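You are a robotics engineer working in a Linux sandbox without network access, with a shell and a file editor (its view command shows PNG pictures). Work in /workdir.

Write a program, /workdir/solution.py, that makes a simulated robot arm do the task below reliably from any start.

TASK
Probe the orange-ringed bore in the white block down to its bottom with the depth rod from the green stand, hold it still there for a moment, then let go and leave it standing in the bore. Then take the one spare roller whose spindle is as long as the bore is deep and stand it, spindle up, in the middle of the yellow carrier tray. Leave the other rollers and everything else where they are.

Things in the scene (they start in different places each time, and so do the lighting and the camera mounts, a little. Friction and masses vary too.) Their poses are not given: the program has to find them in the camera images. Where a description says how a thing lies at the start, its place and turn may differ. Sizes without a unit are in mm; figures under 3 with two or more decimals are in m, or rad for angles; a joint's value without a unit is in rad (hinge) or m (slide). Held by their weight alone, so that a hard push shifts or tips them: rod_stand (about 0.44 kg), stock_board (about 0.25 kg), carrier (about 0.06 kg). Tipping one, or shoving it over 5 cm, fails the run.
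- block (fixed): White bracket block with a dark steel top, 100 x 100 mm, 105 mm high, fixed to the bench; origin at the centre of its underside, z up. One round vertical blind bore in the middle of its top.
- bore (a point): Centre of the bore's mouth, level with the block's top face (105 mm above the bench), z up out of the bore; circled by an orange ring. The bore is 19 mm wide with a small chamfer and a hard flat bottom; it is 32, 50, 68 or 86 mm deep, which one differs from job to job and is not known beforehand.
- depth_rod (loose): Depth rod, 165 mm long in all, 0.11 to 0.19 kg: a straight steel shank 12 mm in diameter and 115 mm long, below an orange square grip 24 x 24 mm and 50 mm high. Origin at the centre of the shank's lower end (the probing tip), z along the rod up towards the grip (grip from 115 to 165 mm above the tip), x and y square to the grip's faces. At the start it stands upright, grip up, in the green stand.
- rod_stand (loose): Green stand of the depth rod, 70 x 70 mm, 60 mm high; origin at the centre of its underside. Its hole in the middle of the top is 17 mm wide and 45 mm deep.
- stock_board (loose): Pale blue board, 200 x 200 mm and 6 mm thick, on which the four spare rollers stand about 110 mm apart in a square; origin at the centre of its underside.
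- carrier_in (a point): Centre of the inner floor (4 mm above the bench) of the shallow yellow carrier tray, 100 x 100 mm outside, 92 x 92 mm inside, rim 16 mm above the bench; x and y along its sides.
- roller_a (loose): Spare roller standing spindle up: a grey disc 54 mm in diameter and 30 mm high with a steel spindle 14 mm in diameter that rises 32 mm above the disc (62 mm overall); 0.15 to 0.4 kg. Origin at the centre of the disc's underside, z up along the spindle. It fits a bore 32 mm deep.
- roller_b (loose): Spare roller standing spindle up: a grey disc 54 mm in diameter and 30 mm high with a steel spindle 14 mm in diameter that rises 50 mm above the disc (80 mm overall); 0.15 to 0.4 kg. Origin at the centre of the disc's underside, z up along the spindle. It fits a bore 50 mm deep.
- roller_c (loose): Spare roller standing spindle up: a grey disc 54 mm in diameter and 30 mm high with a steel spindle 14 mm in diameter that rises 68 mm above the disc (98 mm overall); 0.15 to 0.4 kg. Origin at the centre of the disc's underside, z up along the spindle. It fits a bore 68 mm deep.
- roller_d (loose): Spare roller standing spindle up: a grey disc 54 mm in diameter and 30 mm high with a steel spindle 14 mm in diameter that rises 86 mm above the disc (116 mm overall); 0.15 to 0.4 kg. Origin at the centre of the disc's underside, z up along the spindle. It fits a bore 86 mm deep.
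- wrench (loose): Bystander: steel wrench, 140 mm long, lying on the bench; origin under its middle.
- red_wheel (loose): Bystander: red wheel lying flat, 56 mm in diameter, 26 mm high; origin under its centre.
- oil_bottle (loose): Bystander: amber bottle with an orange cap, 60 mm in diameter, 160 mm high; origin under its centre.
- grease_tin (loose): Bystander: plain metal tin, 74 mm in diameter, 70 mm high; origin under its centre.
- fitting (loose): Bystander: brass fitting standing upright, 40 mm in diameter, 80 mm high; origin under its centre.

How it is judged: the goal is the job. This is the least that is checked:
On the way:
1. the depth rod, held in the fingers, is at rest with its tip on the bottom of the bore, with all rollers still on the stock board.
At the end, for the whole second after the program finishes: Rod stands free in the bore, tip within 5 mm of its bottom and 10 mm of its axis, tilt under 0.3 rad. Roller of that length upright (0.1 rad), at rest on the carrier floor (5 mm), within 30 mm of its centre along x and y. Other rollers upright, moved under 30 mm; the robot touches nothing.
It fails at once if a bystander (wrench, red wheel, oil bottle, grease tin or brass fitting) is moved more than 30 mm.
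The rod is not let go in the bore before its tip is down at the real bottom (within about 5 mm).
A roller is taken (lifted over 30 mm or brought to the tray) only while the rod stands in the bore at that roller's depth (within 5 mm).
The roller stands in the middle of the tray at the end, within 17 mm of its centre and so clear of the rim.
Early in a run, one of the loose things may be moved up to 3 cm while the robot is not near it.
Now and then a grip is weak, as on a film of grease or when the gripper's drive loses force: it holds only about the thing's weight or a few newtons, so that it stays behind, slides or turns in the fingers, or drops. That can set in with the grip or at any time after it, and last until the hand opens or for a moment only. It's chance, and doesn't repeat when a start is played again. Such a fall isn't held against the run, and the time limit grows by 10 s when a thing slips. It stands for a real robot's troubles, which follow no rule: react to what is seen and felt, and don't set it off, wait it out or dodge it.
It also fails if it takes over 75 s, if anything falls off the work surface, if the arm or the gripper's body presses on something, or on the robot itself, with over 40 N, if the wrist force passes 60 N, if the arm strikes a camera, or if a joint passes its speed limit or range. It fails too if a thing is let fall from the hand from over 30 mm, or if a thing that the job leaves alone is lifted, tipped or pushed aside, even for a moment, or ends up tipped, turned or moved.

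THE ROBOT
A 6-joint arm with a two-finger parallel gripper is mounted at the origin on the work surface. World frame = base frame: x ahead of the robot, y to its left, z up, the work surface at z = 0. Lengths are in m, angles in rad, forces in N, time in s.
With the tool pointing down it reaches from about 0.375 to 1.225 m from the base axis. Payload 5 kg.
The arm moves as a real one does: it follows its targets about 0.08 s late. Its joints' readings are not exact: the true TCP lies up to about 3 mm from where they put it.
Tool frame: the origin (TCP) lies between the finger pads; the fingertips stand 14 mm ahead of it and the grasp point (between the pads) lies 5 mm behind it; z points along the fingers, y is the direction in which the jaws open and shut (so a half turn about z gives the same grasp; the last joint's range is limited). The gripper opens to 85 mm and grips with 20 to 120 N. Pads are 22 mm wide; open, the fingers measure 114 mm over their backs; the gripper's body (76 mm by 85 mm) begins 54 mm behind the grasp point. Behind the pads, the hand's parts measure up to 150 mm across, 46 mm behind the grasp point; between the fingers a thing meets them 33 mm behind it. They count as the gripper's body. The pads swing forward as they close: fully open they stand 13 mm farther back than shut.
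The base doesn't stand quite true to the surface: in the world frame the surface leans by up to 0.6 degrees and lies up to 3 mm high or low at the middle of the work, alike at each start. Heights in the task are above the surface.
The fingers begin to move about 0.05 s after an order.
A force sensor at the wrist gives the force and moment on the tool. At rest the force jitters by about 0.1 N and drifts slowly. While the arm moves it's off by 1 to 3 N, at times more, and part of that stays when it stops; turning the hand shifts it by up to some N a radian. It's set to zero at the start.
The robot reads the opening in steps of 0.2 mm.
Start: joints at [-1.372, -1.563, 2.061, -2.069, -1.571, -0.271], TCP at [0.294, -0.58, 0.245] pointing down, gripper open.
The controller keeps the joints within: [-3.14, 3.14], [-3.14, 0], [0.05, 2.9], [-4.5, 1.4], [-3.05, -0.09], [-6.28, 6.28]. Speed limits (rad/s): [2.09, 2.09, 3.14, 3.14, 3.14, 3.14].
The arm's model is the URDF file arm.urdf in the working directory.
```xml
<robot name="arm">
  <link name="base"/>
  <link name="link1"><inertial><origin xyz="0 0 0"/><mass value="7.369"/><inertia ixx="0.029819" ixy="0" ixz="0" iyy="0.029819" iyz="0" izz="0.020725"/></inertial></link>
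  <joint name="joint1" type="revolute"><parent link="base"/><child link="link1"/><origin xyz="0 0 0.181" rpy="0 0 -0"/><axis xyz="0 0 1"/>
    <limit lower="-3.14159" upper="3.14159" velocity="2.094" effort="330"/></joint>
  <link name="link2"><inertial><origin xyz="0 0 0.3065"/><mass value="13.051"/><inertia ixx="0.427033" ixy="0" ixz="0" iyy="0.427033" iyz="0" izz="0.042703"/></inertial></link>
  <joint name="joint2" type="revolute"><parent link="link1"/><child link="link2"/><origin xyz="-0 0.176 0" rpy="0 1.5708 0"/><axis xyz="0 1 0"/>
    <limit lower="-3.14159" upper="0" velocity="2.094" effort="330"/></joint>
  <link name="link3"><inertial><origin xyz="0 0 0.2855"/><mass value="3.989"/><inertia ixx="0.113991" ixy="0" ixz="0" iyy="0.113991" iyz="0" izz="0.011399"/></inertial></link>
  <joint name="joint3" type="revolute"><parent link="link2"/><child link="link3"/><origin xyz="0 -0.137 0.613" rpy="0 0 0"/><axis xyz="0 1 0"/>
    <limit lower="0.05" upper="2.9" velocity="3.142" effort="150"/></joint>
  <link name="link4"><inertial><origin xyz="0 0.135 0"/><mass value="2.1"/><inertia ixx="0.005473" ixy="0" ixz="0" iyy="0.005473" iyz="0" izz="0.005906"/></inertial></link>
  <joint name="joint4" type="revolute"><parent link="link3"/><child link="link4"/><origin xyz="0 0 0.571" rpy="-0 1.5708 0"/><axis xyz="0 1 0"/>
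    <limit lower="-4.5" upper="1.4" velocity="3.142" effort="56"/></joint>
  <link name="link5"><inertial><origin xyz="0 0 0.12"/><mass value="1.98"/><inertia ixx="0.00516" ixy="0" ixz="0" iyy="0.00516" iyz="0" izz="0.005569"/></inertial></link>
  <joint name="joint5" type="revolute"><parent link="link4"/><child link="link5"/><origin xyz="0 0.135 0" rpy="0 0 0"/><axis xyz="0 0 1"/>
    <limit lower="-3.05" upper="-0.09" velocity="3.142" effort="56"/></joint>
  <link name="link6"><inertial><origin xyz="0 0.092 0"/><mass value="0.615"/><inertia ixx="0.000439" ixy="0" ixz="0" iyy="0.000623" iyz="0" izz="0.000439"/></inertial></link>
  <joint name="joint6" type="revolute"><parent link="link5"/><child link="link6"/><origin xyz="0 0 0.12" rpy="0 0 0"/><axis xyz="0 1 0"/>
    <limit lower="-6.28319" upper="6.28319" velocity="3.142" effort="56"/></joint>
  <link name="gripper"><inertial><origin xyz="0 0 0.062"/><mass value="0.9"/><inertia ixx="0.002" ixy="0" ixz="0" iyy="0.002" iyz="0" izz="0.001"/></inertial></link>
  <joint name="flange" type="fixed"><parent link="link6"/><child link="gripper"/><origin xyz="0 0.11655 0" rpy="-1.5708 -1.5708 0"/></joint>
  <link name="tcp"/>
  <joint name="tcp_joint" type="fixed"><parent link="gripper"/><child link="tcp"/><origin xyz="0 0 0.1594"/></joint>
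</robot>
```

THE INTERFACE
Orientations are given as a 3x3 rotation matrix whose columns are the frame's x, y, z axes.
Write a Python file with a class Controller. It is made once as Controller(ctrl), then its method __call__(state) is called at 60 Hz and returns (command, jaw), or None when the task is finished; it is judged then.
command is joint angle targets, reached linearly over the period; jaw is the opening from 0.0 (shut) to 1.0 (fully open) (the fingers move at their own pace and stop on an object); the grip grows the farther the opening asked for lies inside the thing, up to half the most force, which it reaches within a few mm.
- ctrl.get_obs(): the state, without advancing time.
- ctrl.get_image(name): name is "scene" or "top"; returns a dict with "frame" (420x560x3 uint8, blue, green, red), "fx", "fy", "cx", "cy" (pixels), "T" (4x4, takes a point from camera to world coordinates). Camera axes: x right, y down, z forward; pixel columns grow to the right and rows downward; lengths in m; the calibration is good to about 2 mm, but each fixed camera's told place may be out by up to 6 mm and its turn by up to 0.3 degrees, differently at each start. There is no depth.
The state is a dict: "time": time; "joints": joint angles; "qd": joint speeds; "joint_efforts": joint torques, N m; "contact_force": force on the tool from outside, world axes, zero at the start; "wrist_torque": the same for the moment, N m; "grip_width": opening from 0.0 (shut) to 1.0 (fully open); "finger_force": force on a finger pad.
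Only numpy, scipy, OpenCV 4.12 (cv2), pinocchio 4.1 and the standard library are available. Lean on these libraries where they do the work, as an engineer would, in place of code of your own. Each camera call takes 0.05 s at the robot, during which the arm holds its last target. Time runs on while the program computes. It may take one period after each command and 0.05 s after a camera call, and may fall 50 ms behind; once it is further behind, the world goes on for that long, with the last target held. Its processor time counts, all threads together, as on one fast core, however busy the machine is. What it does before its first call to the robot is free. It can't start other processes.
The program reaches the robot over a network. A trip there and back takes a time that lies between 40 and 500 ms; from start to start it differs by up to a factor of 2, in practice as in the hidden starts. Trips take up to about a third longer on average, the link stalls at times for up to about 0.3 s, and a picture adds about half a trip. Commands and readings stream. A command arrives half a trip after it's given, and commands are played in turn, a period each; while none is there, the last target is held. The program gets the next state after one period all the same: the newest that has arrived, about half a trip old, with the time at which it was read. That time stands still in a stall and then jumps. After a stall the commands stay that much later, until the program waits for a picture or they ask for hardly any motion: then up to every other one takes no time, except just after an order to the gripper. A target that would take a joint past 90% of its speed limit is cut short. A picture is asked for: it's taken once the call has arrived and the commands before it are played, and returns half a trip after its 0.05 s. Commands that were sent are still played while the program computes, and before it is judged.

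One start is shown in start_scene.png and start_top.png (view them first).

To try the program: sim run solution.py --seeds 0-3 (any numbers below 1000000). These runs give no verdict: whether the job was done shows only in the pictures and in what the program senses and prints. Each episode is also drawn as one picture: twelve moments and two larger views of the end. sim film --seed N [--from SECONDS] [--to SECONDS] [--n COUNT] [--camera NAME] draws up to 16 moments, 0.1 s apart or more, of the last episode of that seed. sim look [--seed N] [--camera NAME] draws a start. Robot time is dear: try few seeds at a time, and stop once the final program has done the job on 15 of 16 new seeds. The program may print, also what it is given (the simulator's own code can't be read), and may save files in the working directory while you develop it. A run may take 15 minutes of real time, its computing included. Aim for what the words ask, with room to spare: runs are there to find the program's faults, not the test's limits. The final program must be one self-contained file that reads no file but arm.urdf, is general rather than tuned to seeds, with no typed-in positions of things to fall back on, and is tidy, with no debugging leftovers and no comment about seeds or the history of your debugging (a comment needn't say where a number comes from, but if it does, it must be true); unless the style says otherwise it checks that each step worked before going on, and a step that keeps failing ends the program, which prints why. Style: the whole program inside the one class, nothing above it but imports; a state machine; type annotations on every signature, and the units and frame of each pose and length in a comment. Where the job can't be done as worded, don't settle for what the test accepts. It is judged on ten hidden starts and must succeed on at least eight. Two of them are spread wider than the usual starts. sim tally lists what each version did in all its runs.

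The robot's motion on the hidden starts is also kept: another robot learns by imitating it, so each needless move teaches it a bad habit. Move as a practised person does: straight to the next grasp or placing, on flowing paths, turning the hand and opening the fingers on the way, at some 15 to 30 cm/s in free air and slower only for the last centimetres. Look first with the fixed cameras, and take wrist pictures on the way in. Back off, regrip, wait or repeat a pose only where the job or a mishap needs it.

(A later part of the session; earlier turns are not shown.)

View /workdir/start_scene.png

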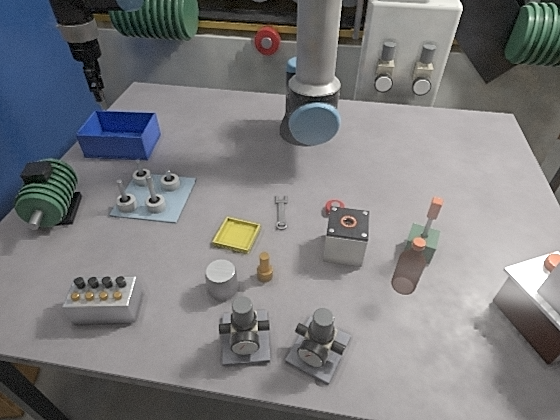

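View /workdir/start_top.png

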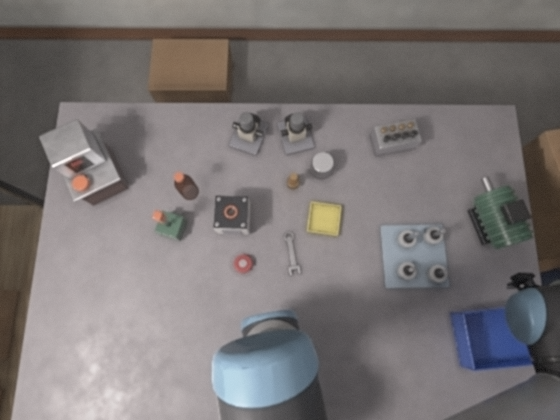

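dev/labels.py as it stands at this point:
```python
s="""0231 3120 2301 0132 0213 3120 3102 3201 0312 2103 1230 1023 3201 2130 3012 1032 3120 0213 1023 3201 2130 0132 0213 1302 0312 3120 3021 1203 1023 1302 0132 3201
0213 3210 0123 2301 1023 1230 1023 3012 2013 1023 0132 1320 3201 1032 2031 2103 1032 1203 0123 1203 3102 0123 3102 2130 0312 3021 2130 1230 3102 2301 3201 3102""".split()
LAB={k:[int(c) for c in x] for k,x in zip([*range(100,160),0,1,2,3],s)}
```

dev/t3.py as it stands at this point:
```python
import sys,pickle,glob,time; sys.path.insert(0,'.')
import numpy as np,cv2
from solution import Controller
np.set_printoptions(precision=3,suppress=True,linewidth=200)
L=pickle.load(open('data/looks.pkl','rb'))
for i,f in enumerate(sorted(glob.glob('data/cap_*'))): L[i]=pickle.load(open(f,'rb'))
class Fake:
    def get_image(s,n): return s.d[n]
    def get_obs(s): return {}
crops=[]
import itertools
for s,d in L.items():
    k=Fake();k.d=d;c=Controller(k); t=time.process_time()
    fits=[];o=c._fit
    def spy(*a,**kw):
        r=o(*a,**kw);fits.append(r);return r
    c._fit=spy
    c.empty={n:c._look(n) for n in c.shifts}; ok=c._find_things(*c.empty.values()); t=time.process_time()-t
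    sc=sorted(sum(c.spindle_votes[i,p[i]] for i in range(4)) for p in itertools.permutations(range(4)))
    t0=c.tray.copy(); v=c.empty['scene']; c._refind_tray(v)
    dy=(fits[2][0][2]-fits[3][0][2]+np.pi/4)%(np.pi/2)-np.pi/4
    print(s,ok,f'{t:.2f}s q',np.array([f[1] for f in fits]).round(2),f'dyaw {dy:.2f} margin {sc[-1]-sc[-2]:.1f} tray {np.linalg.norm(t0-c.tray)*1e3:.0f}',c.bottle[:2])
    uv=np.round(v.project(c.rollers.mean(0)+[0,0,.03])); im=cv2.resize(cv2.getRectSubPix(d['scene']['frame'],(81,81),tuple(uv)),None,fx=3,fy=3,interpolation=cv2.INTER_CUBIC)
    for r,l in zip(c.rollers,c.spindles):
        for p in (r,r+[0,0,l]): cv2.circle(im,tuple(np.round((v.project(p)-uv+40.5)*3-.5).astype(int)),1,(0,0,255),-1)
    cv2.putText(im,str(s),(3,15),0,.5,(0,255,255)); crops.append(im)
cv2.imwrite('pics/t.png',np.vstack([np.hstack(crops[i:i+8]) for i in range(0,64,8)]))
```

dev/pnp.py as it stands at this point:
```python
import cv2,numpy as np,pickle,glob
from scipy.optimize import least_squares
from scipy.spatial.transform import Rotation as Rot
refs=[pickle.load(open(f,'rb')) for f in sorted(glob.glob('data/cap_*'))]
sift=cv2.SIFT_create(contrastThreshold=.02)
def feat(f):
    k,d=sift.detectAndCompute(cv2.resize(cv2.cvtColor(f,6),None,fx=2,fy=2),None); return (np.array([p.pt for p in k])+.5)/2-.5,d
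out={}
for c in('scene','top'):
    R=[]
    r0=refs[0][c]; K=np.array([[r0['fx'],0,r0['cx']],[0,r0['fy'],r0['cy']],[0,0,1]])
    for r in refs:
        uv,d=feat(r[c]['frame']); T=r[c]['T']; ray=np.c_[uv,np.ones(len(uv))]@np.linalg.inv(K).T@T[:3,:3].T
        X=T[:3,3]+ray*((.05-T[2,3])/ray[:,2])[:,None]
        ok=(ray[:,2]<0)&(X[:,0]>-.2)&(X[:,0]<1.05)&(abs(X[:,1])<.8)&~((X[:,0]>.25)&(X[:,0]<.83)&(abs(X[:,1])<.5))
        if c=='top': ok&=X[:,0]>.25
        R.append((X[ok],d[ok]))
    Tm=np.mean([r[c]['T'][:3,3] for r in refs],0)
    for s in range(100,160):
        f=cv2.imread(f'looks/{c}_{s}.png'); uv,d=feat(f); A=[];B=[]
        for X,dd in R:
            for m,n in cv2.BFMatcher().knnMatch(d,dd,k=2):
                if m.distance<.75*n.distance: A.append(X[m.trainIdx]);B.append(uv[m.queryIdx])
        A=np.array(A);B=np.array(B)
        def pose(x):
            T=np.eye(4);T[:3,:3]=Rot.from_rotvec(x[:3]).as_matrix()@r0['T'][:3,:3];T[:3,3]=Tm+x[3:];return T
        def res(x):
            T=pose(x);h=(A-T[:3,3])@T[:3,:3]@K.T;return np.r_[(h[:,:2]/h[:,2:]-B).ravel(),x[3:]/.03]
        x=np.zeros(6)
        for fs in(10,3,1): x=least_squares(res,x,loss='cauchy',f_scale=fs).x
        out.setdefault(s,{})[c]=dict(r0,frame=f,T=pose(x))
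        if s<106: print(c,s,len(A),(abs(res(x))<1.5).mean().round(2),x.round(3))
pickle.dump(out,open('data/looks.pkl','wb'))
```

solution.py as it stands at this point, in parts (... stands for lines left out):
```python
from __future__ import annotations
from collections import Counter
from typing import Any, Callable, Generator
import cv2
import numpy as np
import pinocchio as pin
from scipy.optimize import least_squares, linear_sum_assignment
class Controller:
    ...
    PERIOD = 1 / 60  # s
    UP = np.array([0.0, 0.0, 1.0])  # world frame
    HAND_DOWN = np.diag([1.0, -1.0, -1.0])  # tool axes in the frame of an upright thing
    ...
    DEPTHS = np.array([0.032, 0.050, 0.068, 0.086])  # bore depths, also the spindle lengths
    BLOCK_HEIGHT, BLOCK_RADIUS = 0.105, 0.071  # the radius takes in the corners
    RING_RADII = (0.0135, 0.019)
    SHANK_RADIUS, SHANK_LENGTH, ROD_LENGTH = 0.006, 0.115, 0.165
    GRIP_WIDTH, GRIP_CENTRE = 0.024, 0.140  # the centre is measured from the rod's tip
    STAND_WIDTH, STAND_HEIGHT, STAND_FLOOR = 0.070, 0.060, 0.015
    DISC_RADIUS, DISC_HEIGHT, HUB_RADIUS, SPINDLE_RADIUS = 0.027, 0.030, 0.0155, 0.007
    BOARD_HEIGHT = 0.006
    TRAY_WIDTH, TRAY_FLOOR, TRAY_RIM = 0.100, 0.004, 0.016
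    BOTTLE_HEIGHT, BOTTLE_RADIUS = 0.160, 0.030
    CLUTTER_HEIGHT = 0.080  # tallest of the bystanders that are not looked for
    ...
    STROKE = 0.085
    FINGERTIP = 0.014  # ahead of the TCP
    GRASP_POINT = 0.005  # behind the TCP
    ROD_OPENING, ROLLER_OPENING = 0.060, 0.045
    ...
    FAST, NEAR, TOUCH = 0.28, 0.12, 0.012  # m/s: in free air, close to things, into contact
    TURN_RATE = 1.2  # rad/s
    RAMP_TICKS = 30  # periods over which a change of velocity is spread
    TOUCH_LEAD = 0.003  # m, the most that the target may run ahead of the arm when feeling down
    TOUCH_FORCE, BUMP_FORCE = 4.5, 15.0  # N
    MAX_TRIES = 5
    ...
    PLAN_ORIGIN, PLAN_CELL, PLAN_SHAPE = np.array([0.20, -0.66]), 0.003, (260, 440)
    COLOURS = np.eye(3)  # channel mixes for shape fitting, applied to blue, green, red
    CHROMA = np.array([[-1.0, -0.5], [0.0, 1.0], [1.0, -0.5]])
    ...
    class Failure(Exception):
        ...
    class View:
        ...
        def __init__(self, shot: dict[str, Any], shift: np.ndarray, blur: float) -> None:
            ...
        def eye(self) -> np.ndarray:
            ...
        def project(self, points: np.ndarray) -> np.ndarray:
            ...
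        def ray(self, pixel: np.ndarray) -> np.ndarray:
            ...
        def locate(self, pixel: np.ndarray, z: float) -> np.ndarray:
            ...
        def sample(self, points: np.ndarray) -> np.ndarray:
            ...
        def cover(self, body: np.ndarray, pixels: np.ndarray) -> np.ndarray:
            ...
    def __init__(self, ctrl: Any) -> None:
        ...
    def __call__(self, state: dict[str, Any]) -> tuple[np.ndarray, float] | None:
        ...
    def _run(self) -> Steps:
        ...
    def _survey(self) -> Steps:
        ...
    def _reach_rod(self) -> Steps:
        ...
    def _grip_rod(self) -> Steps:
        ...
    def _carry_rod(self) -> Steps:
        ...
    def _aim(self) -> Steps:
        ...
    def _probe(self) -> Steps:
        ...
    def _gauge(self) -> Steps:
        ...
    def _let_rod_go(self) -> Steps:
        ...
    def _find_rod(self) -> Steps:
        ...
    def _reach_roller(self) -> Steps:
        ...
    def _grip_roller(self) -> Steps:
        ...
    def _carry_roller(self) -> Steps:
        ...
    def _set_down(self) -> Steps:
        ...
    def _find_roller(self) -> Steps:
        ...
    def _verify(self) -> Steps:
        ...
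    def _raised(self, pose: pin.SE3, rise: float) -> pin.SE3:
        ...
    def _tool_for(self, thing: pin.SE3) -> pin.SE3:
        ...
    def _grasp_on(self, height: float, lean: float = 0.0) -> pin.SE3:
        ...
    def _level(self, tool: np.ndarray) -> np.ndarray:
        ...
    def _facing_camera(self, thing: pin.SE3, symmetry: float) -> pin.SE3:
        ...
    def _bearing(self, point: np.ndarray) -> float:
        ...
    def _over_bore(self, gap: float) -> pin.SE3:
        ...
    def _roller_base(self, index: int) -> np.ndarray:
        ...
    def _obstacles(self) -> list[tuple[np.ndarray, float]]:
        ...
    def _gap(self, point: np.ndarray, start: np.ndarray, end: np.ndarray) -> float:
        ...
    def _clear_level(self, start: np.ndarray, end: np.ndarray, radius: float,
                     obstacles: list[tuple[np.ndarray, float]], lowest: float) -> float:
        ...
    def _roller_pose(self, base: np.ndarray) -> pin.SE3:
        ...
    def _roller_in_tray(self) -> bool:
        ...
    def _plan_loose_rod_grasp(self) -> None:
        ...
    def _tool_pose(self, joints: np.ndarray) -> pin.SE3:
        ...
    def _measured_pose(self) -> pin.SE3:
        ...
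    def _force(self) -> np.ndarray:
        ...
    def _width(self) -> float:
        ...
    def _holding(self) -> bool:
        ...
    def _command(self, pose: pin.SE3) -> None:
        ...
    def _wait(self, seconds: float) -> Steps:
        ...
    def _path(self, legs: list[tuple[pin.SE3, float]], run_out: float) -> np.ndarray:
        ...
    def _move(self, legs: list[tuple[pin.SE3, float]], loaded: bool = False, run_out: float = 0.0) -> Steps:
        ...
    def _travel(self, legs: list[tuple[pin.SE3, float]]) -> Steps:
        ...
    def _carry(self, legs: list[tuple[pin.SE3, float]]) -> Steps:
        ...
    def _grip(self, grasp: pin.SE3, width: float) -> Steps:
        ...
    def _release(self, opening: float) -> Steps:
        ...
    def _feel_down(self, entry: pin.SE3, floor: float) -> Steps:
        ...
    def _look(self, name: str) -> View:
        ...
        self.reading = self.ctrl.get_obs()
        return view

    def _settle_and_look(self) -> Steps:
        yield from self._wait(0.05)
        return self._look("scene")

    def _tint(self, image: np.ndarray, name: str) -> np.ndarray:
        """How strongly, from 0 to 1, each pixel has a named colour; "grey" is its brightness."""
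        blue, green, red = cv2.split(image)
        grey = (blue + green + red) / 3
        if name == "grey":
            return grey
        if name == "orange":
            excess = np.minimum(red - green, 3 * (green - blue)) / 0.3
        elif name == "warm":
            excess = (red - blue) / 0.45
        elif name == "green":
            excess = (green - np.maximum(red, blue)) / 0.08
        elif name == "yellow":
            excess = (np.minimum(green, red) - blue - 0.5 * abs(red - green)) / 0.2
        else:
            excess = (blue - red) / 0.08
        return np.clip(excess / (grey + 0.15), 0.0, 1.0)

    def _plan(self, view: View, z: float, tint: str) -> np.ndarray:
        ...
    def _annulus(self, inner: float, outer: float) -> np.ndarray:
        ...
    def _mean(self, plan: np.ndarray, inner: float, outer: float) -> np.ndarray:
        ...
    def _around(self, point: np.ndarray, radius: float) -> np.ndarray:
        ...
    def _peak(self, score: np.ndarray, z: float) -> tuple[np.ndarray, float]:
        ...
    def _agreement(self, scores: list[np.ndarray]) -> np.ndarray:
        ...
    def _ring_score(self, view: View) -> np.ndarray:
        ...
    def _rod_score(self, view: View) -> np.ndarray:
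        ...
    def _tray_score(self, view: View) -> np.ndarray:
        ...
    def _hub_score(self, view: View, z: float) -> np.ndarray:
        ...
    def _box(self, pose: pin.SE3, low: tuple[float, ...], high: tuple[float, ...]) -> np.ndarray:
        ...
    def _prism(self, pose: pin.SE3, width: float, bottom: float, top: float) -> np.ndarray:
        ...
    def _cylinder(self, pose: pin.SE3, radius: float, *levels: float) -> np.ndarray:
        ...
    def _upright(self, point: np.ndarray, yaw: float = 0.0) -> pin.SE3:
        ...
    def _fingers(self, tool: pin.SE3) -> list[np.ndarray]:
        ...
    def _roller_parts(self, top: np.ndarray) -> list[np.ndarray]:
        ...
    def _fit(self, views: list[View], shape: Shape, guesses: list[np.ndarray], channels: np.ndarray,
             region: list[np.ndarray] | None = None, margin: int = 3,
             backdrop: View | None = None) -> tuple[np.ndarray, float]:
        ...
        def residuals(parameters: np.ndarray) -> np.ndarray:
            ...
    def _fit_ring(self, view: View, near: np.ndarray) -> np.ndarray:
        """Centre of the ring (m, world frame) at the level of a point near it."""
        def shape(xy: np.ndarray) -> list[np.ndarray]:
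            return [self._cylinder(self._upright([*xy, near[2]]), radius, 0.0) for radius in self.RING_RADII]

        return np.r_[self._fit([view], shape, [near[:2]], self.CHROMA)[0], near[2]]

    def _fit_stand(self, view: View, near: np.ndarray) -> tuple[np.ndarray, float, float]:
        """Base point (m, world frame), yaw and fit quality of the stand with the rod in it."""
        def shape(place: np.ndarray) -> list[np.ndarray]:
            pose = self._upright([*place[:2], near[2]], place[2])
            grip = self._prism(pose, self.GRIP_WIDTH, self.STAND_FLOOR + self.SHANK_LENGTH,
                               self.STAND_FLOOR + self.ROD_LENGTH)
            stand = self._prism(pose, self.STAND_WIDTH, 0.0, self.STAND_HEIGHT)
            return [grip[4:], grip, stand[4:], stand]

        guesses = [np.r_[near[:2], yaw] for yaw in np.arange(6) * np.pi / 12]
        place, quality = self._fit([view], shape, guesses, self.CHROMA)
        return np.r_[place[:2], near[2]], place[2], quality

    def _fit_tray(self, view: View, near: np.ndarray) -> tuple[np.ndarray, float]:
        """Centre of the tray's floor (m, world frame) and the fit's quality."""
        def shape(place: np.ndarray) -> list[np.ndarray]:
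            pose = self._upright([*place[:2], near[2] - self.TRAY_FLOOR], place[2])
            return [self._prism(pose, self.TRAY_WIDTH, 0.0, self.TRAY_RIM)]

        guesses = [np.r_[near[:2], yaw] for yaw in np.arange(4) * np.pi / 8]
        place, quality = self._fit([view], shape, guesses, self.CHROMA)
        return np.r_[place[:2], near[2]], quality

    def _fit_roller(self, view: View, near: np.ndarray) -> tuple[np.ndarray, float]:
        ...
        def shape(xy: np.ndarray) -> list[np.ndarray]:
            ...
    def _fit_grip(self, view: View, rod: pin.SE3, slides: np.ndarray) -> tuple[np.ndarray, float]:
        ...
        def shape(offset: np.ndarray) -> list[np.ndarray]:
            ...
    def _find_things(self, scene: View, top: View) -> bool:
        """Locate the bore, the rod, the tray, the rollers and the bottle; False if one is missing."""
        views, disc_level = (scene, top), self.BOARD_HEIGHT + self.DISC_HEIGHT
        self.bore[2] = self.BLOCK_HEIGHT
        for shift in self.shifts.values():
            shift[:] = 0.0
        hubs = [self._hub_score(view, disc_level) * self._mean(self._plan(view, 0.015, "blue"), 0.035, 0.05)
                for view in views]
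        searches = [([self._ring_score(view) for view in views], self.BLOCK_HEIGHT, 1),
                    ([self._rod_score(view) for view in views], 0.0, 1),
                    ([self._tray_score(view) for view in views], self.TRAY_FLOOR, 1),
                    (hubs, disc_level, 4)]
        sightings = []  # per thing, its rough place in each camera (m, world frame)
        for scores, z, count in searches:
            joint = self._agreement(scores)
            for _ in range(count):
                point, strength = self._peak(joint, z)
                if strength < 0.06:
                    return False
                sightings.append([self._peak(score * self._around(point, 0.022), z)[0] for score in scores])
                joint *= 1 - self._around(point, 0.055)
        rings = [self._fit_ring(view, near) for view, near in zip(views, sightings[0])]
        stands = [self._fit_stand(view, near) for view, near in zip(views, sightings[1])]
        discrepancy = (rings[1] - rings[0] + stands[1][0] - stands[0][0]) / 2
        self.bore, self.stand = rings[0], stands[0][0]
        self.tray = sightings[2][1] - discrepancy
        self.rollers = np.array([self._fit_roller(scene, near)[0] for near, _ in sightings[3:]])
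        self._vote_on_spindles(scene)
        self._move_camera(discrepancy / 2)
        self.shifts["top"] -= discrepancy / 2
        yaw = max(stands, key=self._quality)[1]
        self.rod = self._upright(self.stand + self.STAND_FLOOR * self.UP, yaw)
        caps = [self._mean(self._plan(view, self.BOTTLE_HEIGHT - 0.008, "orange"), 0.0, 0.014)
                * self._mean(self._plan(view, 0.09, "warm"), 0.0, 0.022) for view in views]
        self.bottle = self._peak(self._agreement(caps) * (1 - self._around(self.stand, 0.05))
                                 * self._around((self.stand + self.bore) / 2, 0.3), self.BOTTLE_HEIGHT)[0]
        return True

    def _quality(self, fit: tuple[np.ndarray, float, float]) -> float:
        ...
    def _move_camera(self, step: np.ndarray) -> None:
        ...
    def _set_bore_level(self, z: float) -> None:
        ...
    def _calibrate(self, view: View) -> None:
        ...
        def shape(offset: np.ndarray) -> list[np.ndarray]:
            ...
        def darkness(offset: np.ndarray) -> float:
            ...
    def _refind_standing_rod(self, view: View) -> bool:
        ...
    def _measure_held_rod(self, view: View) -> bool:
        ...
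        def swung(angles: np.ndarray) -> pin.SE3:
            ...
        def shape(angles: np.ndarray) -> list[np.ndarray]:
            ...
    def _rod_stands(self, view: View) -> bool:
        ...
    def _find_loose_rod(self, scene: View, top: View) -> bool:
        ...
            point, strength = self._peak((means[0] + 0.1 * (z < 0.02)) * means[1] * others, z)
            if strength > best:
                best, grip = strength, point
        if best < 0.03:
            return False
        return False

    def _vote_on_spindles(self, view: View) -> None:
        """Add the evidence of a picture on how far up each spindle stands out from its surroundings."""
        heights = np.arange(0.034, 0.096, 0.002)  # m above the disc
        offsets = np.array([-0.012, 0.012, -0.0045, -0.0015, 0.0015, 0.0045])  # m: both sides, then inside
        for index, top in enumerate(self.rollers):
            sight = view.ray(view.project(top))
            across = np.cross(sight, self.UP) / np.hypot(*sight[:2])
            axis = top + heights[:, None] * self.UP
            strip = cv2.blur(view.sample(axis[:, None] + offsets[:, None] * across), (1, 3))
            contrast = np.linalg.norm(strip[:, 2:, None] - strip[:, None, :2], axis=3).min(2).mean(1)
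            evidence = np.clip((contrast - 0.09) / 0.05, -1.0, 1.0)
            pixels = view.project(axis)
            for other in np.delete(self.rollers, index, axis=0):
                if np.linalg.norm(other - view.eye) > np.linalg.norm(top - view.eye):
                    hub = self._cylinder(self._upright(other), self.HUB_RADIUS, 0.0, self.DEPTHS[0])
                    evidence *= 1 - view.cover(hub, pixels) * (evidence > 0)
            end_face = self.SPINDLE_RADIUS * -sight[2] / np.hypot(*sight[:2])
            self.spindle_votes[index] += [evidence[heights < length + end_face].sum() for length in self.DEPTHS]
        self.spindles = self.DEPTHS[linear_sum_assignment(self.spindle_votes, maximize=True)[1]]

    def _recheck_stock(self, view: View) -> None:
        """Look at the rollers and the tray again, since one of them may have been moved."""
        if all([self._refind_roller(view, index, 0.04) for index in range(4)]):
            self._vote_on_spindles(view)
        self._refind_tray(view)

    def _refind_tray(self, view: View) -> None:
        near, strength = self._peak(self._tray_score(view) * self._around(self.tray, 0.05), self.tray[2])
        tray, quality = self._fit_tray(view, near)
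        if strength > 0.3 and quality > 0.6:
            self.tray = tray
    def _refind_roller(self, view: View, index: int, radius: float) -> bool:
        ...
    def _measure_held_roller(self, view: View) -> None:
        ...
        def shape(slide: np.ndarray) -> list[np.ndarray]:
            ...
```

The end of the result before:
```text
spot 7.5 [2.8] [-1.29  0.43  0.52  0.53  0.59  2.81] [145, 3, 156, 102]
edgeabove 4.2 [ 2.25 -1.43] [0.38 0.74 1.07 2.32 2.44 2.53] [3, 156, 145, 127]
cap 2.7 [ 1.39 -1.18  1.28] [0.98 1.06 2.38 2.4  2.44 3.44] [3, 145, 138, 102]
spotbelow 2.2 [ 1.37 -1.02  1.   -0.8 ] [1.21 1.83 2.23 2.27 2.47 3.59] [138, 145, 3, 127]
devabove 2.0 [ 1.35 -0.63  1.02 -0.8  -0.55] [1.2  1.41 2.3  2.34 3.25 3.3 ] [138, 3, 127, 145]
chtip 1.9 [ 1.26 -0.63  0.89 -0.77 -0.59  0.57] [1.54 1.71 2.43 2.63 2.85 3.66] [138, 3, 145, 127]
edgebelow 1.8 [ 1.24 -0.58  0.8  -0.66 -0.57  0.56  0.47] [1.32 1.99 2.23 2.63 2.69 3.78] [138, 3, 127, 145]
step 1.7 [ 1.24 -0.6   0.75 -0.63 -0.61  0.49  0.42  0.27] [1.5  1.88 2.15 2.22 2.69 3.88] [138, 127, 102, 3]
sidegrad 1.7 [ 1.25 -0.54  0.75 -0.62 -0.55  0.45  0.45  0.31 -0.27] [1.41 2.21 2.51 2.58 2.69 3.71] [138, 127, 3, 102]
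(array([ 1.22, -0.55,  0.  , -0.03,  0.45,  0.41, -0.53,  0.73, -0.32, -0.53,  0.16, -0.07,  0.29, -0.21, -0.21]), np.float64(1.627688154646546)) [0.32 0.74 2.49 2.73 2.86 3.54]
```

```bash
cd /workdir; cat > dev/ed.py <<'E'
import re
def method(src,name,new):
    m=re.search(r'^    def '+name+r'\(.*?(?=^    def |^    # -----|\Z)',src,re.S|re.M); assert m,name
    return src[:m.start()]+(new.strip('\n')+'\n\n' if new else '')+src[m.end():]
def rep(src,a,b):
    assert src.count(a)==1,(src.count(a),a); return src.replace(a,b)
E
cat > dev/e1.py <<'E'
from ed import *
s=open('solution.py').read()
s=method(s,'_vote_on_spindles','''
    def _vote_on_spindles(self, view: View) -> None:
        """Add a picture's evidence on where each spindle ends, and share out the four lengths.

        A spindle may be as grey as the bench, but its end glints and makes a cross edge. No such
        glint lies lower down, and above the end there are neither sides nor a differing colour."""
        for index, top in enumerate(self.rollers):
            across = self._across(view, top)
            rows, columns = np.arange(116) * 0.001, np.arange(-13, 14) * 0.001  # m, up and across
            strip = view.sample(top + rows[:, None, None] * self.UP + columns[:, None] * across)
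            grey, smooth = strip.mean(2), cv2.blur(strip, (3, 5))
            glint = cv2.GaussianBlur(grey, (0, 0), 1.0) - cv2.GaussianBlur(grey, (0, 0), 3.0, sigmaY=4.0)
            glint = np.maximum(glint[:, 8:19].max(1), 0.0)
            cross_edge = abs(np.gradient(cv2.blur(grey, (3, 1)), axis=0))[:, 10:17].mean(1)
            slope = cv2.blur(abs(np.gradient(cv2.blur(grey, (1, 5)), axis=1)), (3, 1))
            sides = np.minimum(slope[:, 4:9].max(1), slope[:, 18:23].max(1))
            differs = np.linalg.norm(smooth[:, 8:19, None] - smooth[:, None, [1, -2]], axis=3).min(2).mean(1)
            for option, end in enumerate(np.round(self.DEPTHS * 1000).astype(int)):
                self.spindle_votes[index, option] += (
                    1.3 * np.log(glint[end - 6:end + 3].max() + 0.02)
                    + 1.0 * np.log(cross_edge[end - 7:end + 8].max() + 0.005)
                    - 0.8 * np.log(glint[20:end - 9].max() + 0.02)
                    - 0.6 * np.log(sides[end + 9:end + 22].mean() + 0.004)
                    - 0.6 * np.log(differs[end + 10:end + 24].mean() + 0.02))
        self.spindles = self.DEPTHS[linear_sum_assignment(self.spindle_votes, maximize=True)[1]]
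''')
s=rep(s,'''    def _tint(self''','''    def _across(self, view: View, point: np.ndarray) -> np.ndarray:
        """Level unit vector (world frame) square to the line of sight to a point (m, world frame)."""
        across = np.cross(point - view.eye, self.UP)
        return across / np.linalg.norm(across)

    def _tint(self''')
s=method(s,'_fit_stand','''
    def _fit_stand(self, view: View, near: np.ndarray) -> tuple[np.ndarray, float, float]:
        """Base point (m, world frame), yaw and fit quality of the stand with the rod in it."""
        def shape(place: np.ndarray) -> list[np.ndarray]:
            pose = self._upright([*place[:2], near[2]], place[2])
            grip = self._prism(pose, self.GRIP_WIDTH, self.STAND_FLOOR + self.SHANK_LENGTH,
                               self.STAND_FLOOR + self.ROD_LENGTH)
            stand = self._prism(pose, self.STAND_WIDTH, 0.0, self.STAND_HEIGHT)
            return [grip[4:], grip, stand[4:], stand[1::2], stand]

        def grip_only(xy: np.ndarray) -> list[np.ndarray]:
            return shape(np.r_[xy, facing])[1:2]

        facing = np.arctan2(*(view.eye - near)[1::-1])
        xy, _ = self._fit([view], grip_only, [near[:2]], self.CHROMA, margin=6)
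        guesses = [np.r_[xy, facing + turn] for turn in np.arange(-2.5, 3) * np.pi / 12]
        place, quality = self._fit([view], shape, guesses, self.CHROMA)
        return np.r_[place[:2], near[2]], place[2], quality
''')
open('solution.py','w').write(s)
E
python3 dev/e1.py; sed -i 's/range(100,160)/range(100,224)/' dev/pnp.py; python3 dev/pnp.py >/dev/null
cat > dev/t3.py <<'E'
import sys,pickle,glob,time; sys.path[:0]=['.','dev']
import numpy as np,cv2
from solution import Controller
from labels import LAB
np.set_printoptions(precision=3,suppress=True,linewidth=200)
L=pickle.load(open('data/looks.pkl','rb'))
class Fake:
    def get_image(s,n): return s.d[n]
    def get_obs(s): return {}
crops=[]; rows=[]
import itertools
for s,d in L.items():
    k=Fake();k.d=d;c=Controller(k); t=time.process_time()
    st=[];o=c._fit_stand
    def spy(*a,**kw):
        r=o(*a,**kw);st.append(r);return r
    c._fit_stand=spy
    c.empty={n:c._look(n) for n in c.shifts}; ok=c._find_things(*c.empty.values()); t=time.process_time()-t
    sc=sorted(sum(c.spindle_votes[i,p[i]] for i in range(4)) for p in itertools.permutations(range(4)))
    t0=c.tray.copy(); v=c.empty['scene']; c._refind_tray(v)
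    dy=(st[0][1]-st[1][1]+np.pi/4)%(np.pi/2)-np.pi/4
    lab=[int(np.argmin(abs(c.DEPTHS-l))) for l in c.spindles[np.argsort(v.project(c.rollers)[:,0])]]
    off,q=c._fit_grip(v,c.rod,np.array([-.006,0,.006]))
    rows.append([s,ok,t,st[0][2],st[1][2],dy,sc[-1]-sc[-2],np.linalg.norm(t0-c.tray)*1e3,np.linalg.norm(off)*1e3,q,*c.bottle[:2],lab==LAB.get(s,lab)])
    uv=np.round(v.project(c.rollers.mean(0)+[0,0,.03])); im=cv2.resize(cv2.getRectSubPix(d['scene']['frame'],(81,81),tuple(uv)),None,fx=3,fy=3,interpolation=cv2.INTER_CUBIC)
    for r,l in zip(c.rollers,c.spindles):
        for p in (r,r+[0,0,l]): cv2.circle(im,tuple(np.round((v.project(p)-uv+40.5)*3-.5).astype(int)),1,(0,0,255),-1)
    cv2.putText(im,str(s),(3,15),0,.5,(0,255,255)); crops.append(im)
R=np.array(rows,float)
for j,n in enumerate('ok t qs qt dyaw margin tray gripoff qgrip bx by lab'.split(),1):
    o=np.argsort(R[:,j]); print(n,R[o[:5],j],R[o[:5],0].astype(int),np.median(R[:,j]).round(3),R[o[-5:],j],R[o[-5:],0].astype(int))
cv2.imwrite('pics/t.png',np.vstack([np.hstack(crops[i:i+8]) for i in range(60,124,8)]))
E
python3 dev/t3.py
```

View /workdir/pics/t.png

```text
ok [1. 1. 1. 1. 1.] [100 101 102 103 104] 1.0 [1. 1. 1. 1. 1.] [219 220 221 222 223]
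t [0.21  0.226 0.253 0.274 0.3  ] [176 151 175 149 194] 0.363 [0.504 0.511 0.518 0.55  0.744] [204 200 198 196 199]
qs [0.389 0.441 0.446 0.458 0.476] [184 141 157 196 114] 0.923 [0.945 0.947 0.948 0.948 0.949] [177 175 170 185 207]
qt [0.13  0.586 0.926 0.929 0.94 ] [182 186 223 106 132] 0.962 [0.97  0.97  0.971 0.971 0.971] [172 221 108 213 202]
dyaw [-0.781 -0.78  -0.762 -0.717 -0.708] [146 144 141 182 157] -0.027 [0.596 0.614 0.705 0.744 0.774] [212 186 147 116 220]
margin [1.768 2.355 2.696 3.183 3.473] [138 127 145 217 198] 7.291 [12.152 12.709 13.237 13.912 14.791] [163 188 113 191 129]
tray [0.    0.    0.404 0.568 0.829] [182 186 161 184 166] 4.173 [10.234 11.091 13.385 13.425 14.116] [159 180 101 181 104]
gripoff [0.041 0.044 0.05  0.054 0.055] [189 120 216 102 218] 0.433 [4.572 4.594 4.942 5.315 6.54 ] [140 133 147 192 172]
qgrip [0.763 0.791 0.794 0.841 0.845] [184 101 182 110 140] 0.885 [0.901 0.901 0.901 0.904 0.904] [171 207 150 183 124]
bx [0.506 0.521 0.608 0.623 0.626] [183 186 109 207 150] 0.673 [0.722 0.728 0.749 0.782 0.803] [122 160 197 159 167]
by [-0.303  0.108  0.24   0.243  0.249] [186 182 205 168 149] 0.303 [0.36  0.375 0.384 0.39  0.396] [185 183 106 102 167]
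lab [1. 1. 1. 1. 1.] [100 101 102 103 104] 1.0 [1. 1. 1. 1. 1.] [219 220 221 222 223]
```

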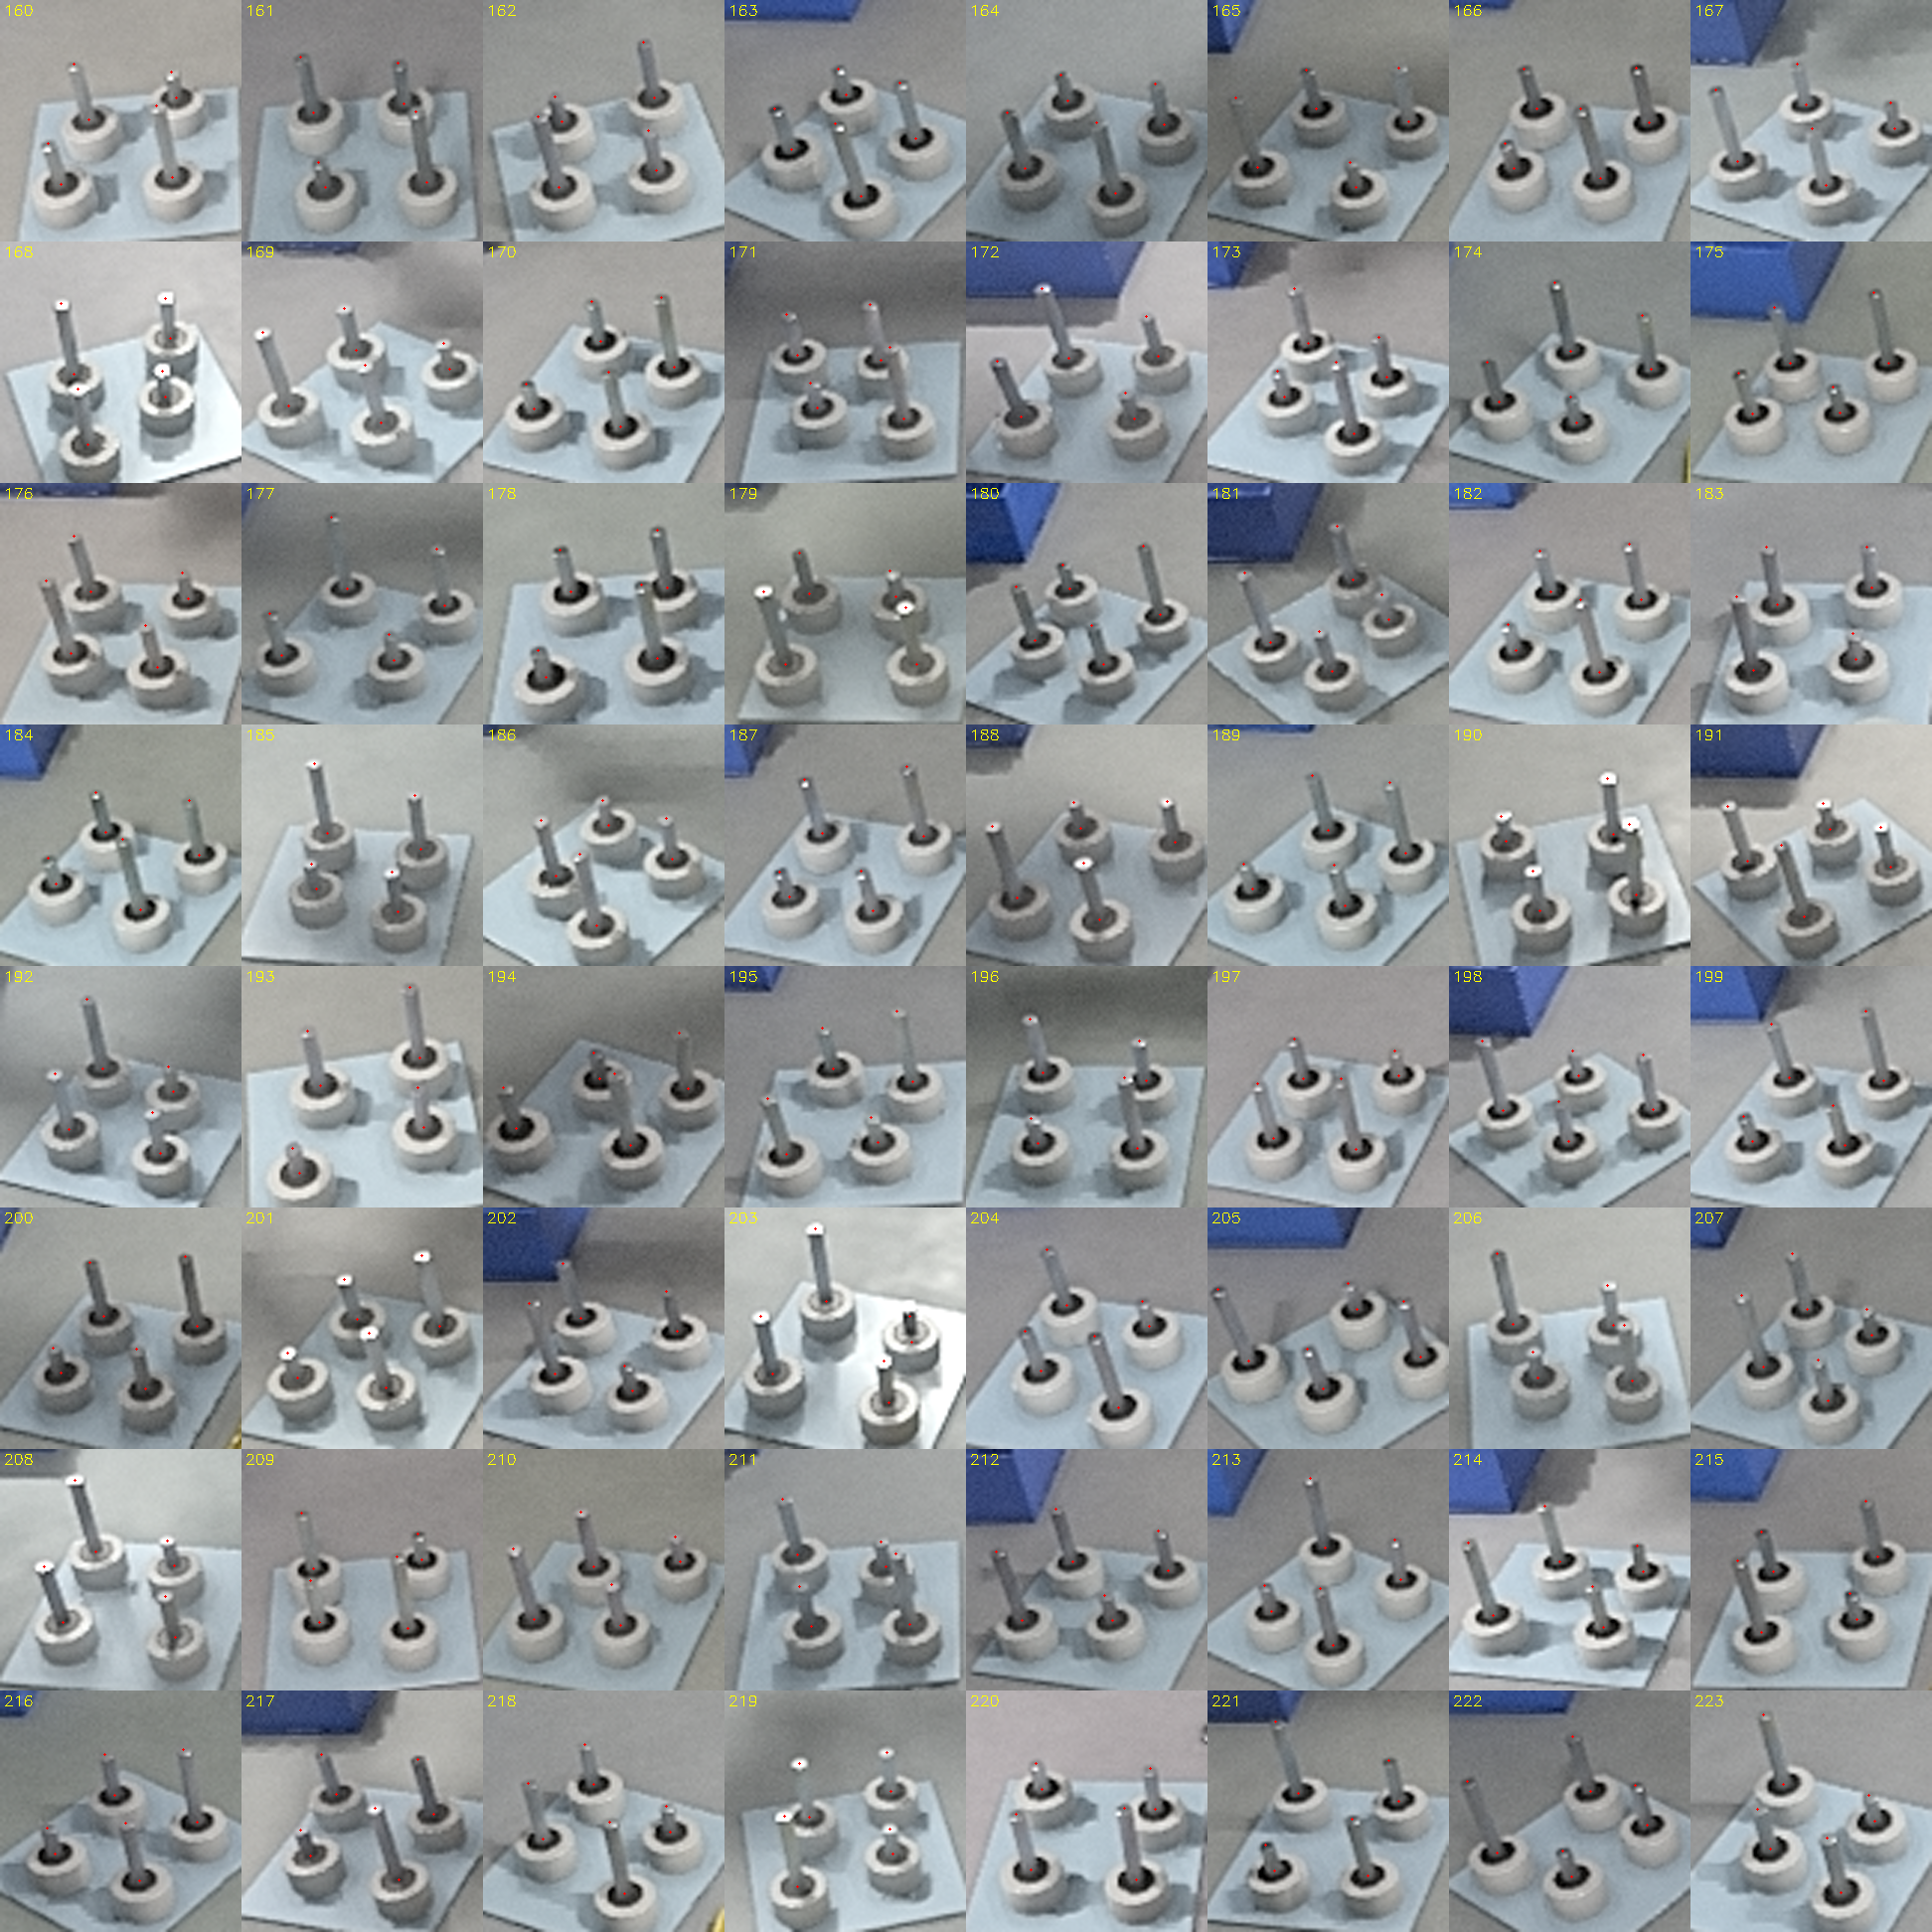

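```bash
cd /workdir; cat > dev/t6.py <<'E'
import sys,pickle; sys.path[:0]=['.','dev']
import numpy as np,cv2
from solution import Controller
L=pickle.load(open('data/looks.pkl','rb'))
class Fake:
    def get_image(s,n): return s.d[n]
    def get_obs(s): return {}
def draw(v,parts,ctr,w=45,h=81,k=4):
    uv=np.round(v.project(ctr)); im=cv2.resize(cv2.getRectSubPix(np.clip(v.image*150,0,255).astype(np.uint8),(w,h),tuple(uv)),None,fx=k,fy=k,interpolation=cv2.INTER_CUBIC)
    for p in parts: cv2.polylines(im,[cv2.convexHull(np.round((v.project(p)-uv+[w/2,h/2])*k-.5).astype(np.int32))],True,(255,0,255),1)
    return im
out=[]
for s in map(int,sys.argv[1:]):
    k=Fake();k.d=L[s];c=Controller(k); ims=[]; o=c._fit_stand
    def spy(v,near):
        r=o(v,near); P=c._upright(r[0],r[1]); ims.append(draw(v,[c._prism(P,.07,0,.06),c._prism(P,.024,.13,.18)],r[0]+[0,0,.09])); cv2.putText(ims[-1],f'{s} {r[2]:.2f}',(3,15),0,.5,(0,255,255)); return r
    c._fit_stand=spy; c.empty={n:c._look(n) for n in c.shifts}; c._find_things(*c.empty.values()); out.append(np.vstack(ims))
cv2.imwrite('pics/t.png',np.hstack(out))
E
python3 dev/t6.py 184 141 157 196 114 146 144 147 220 172 182
```

View /workdir/pics/t.png

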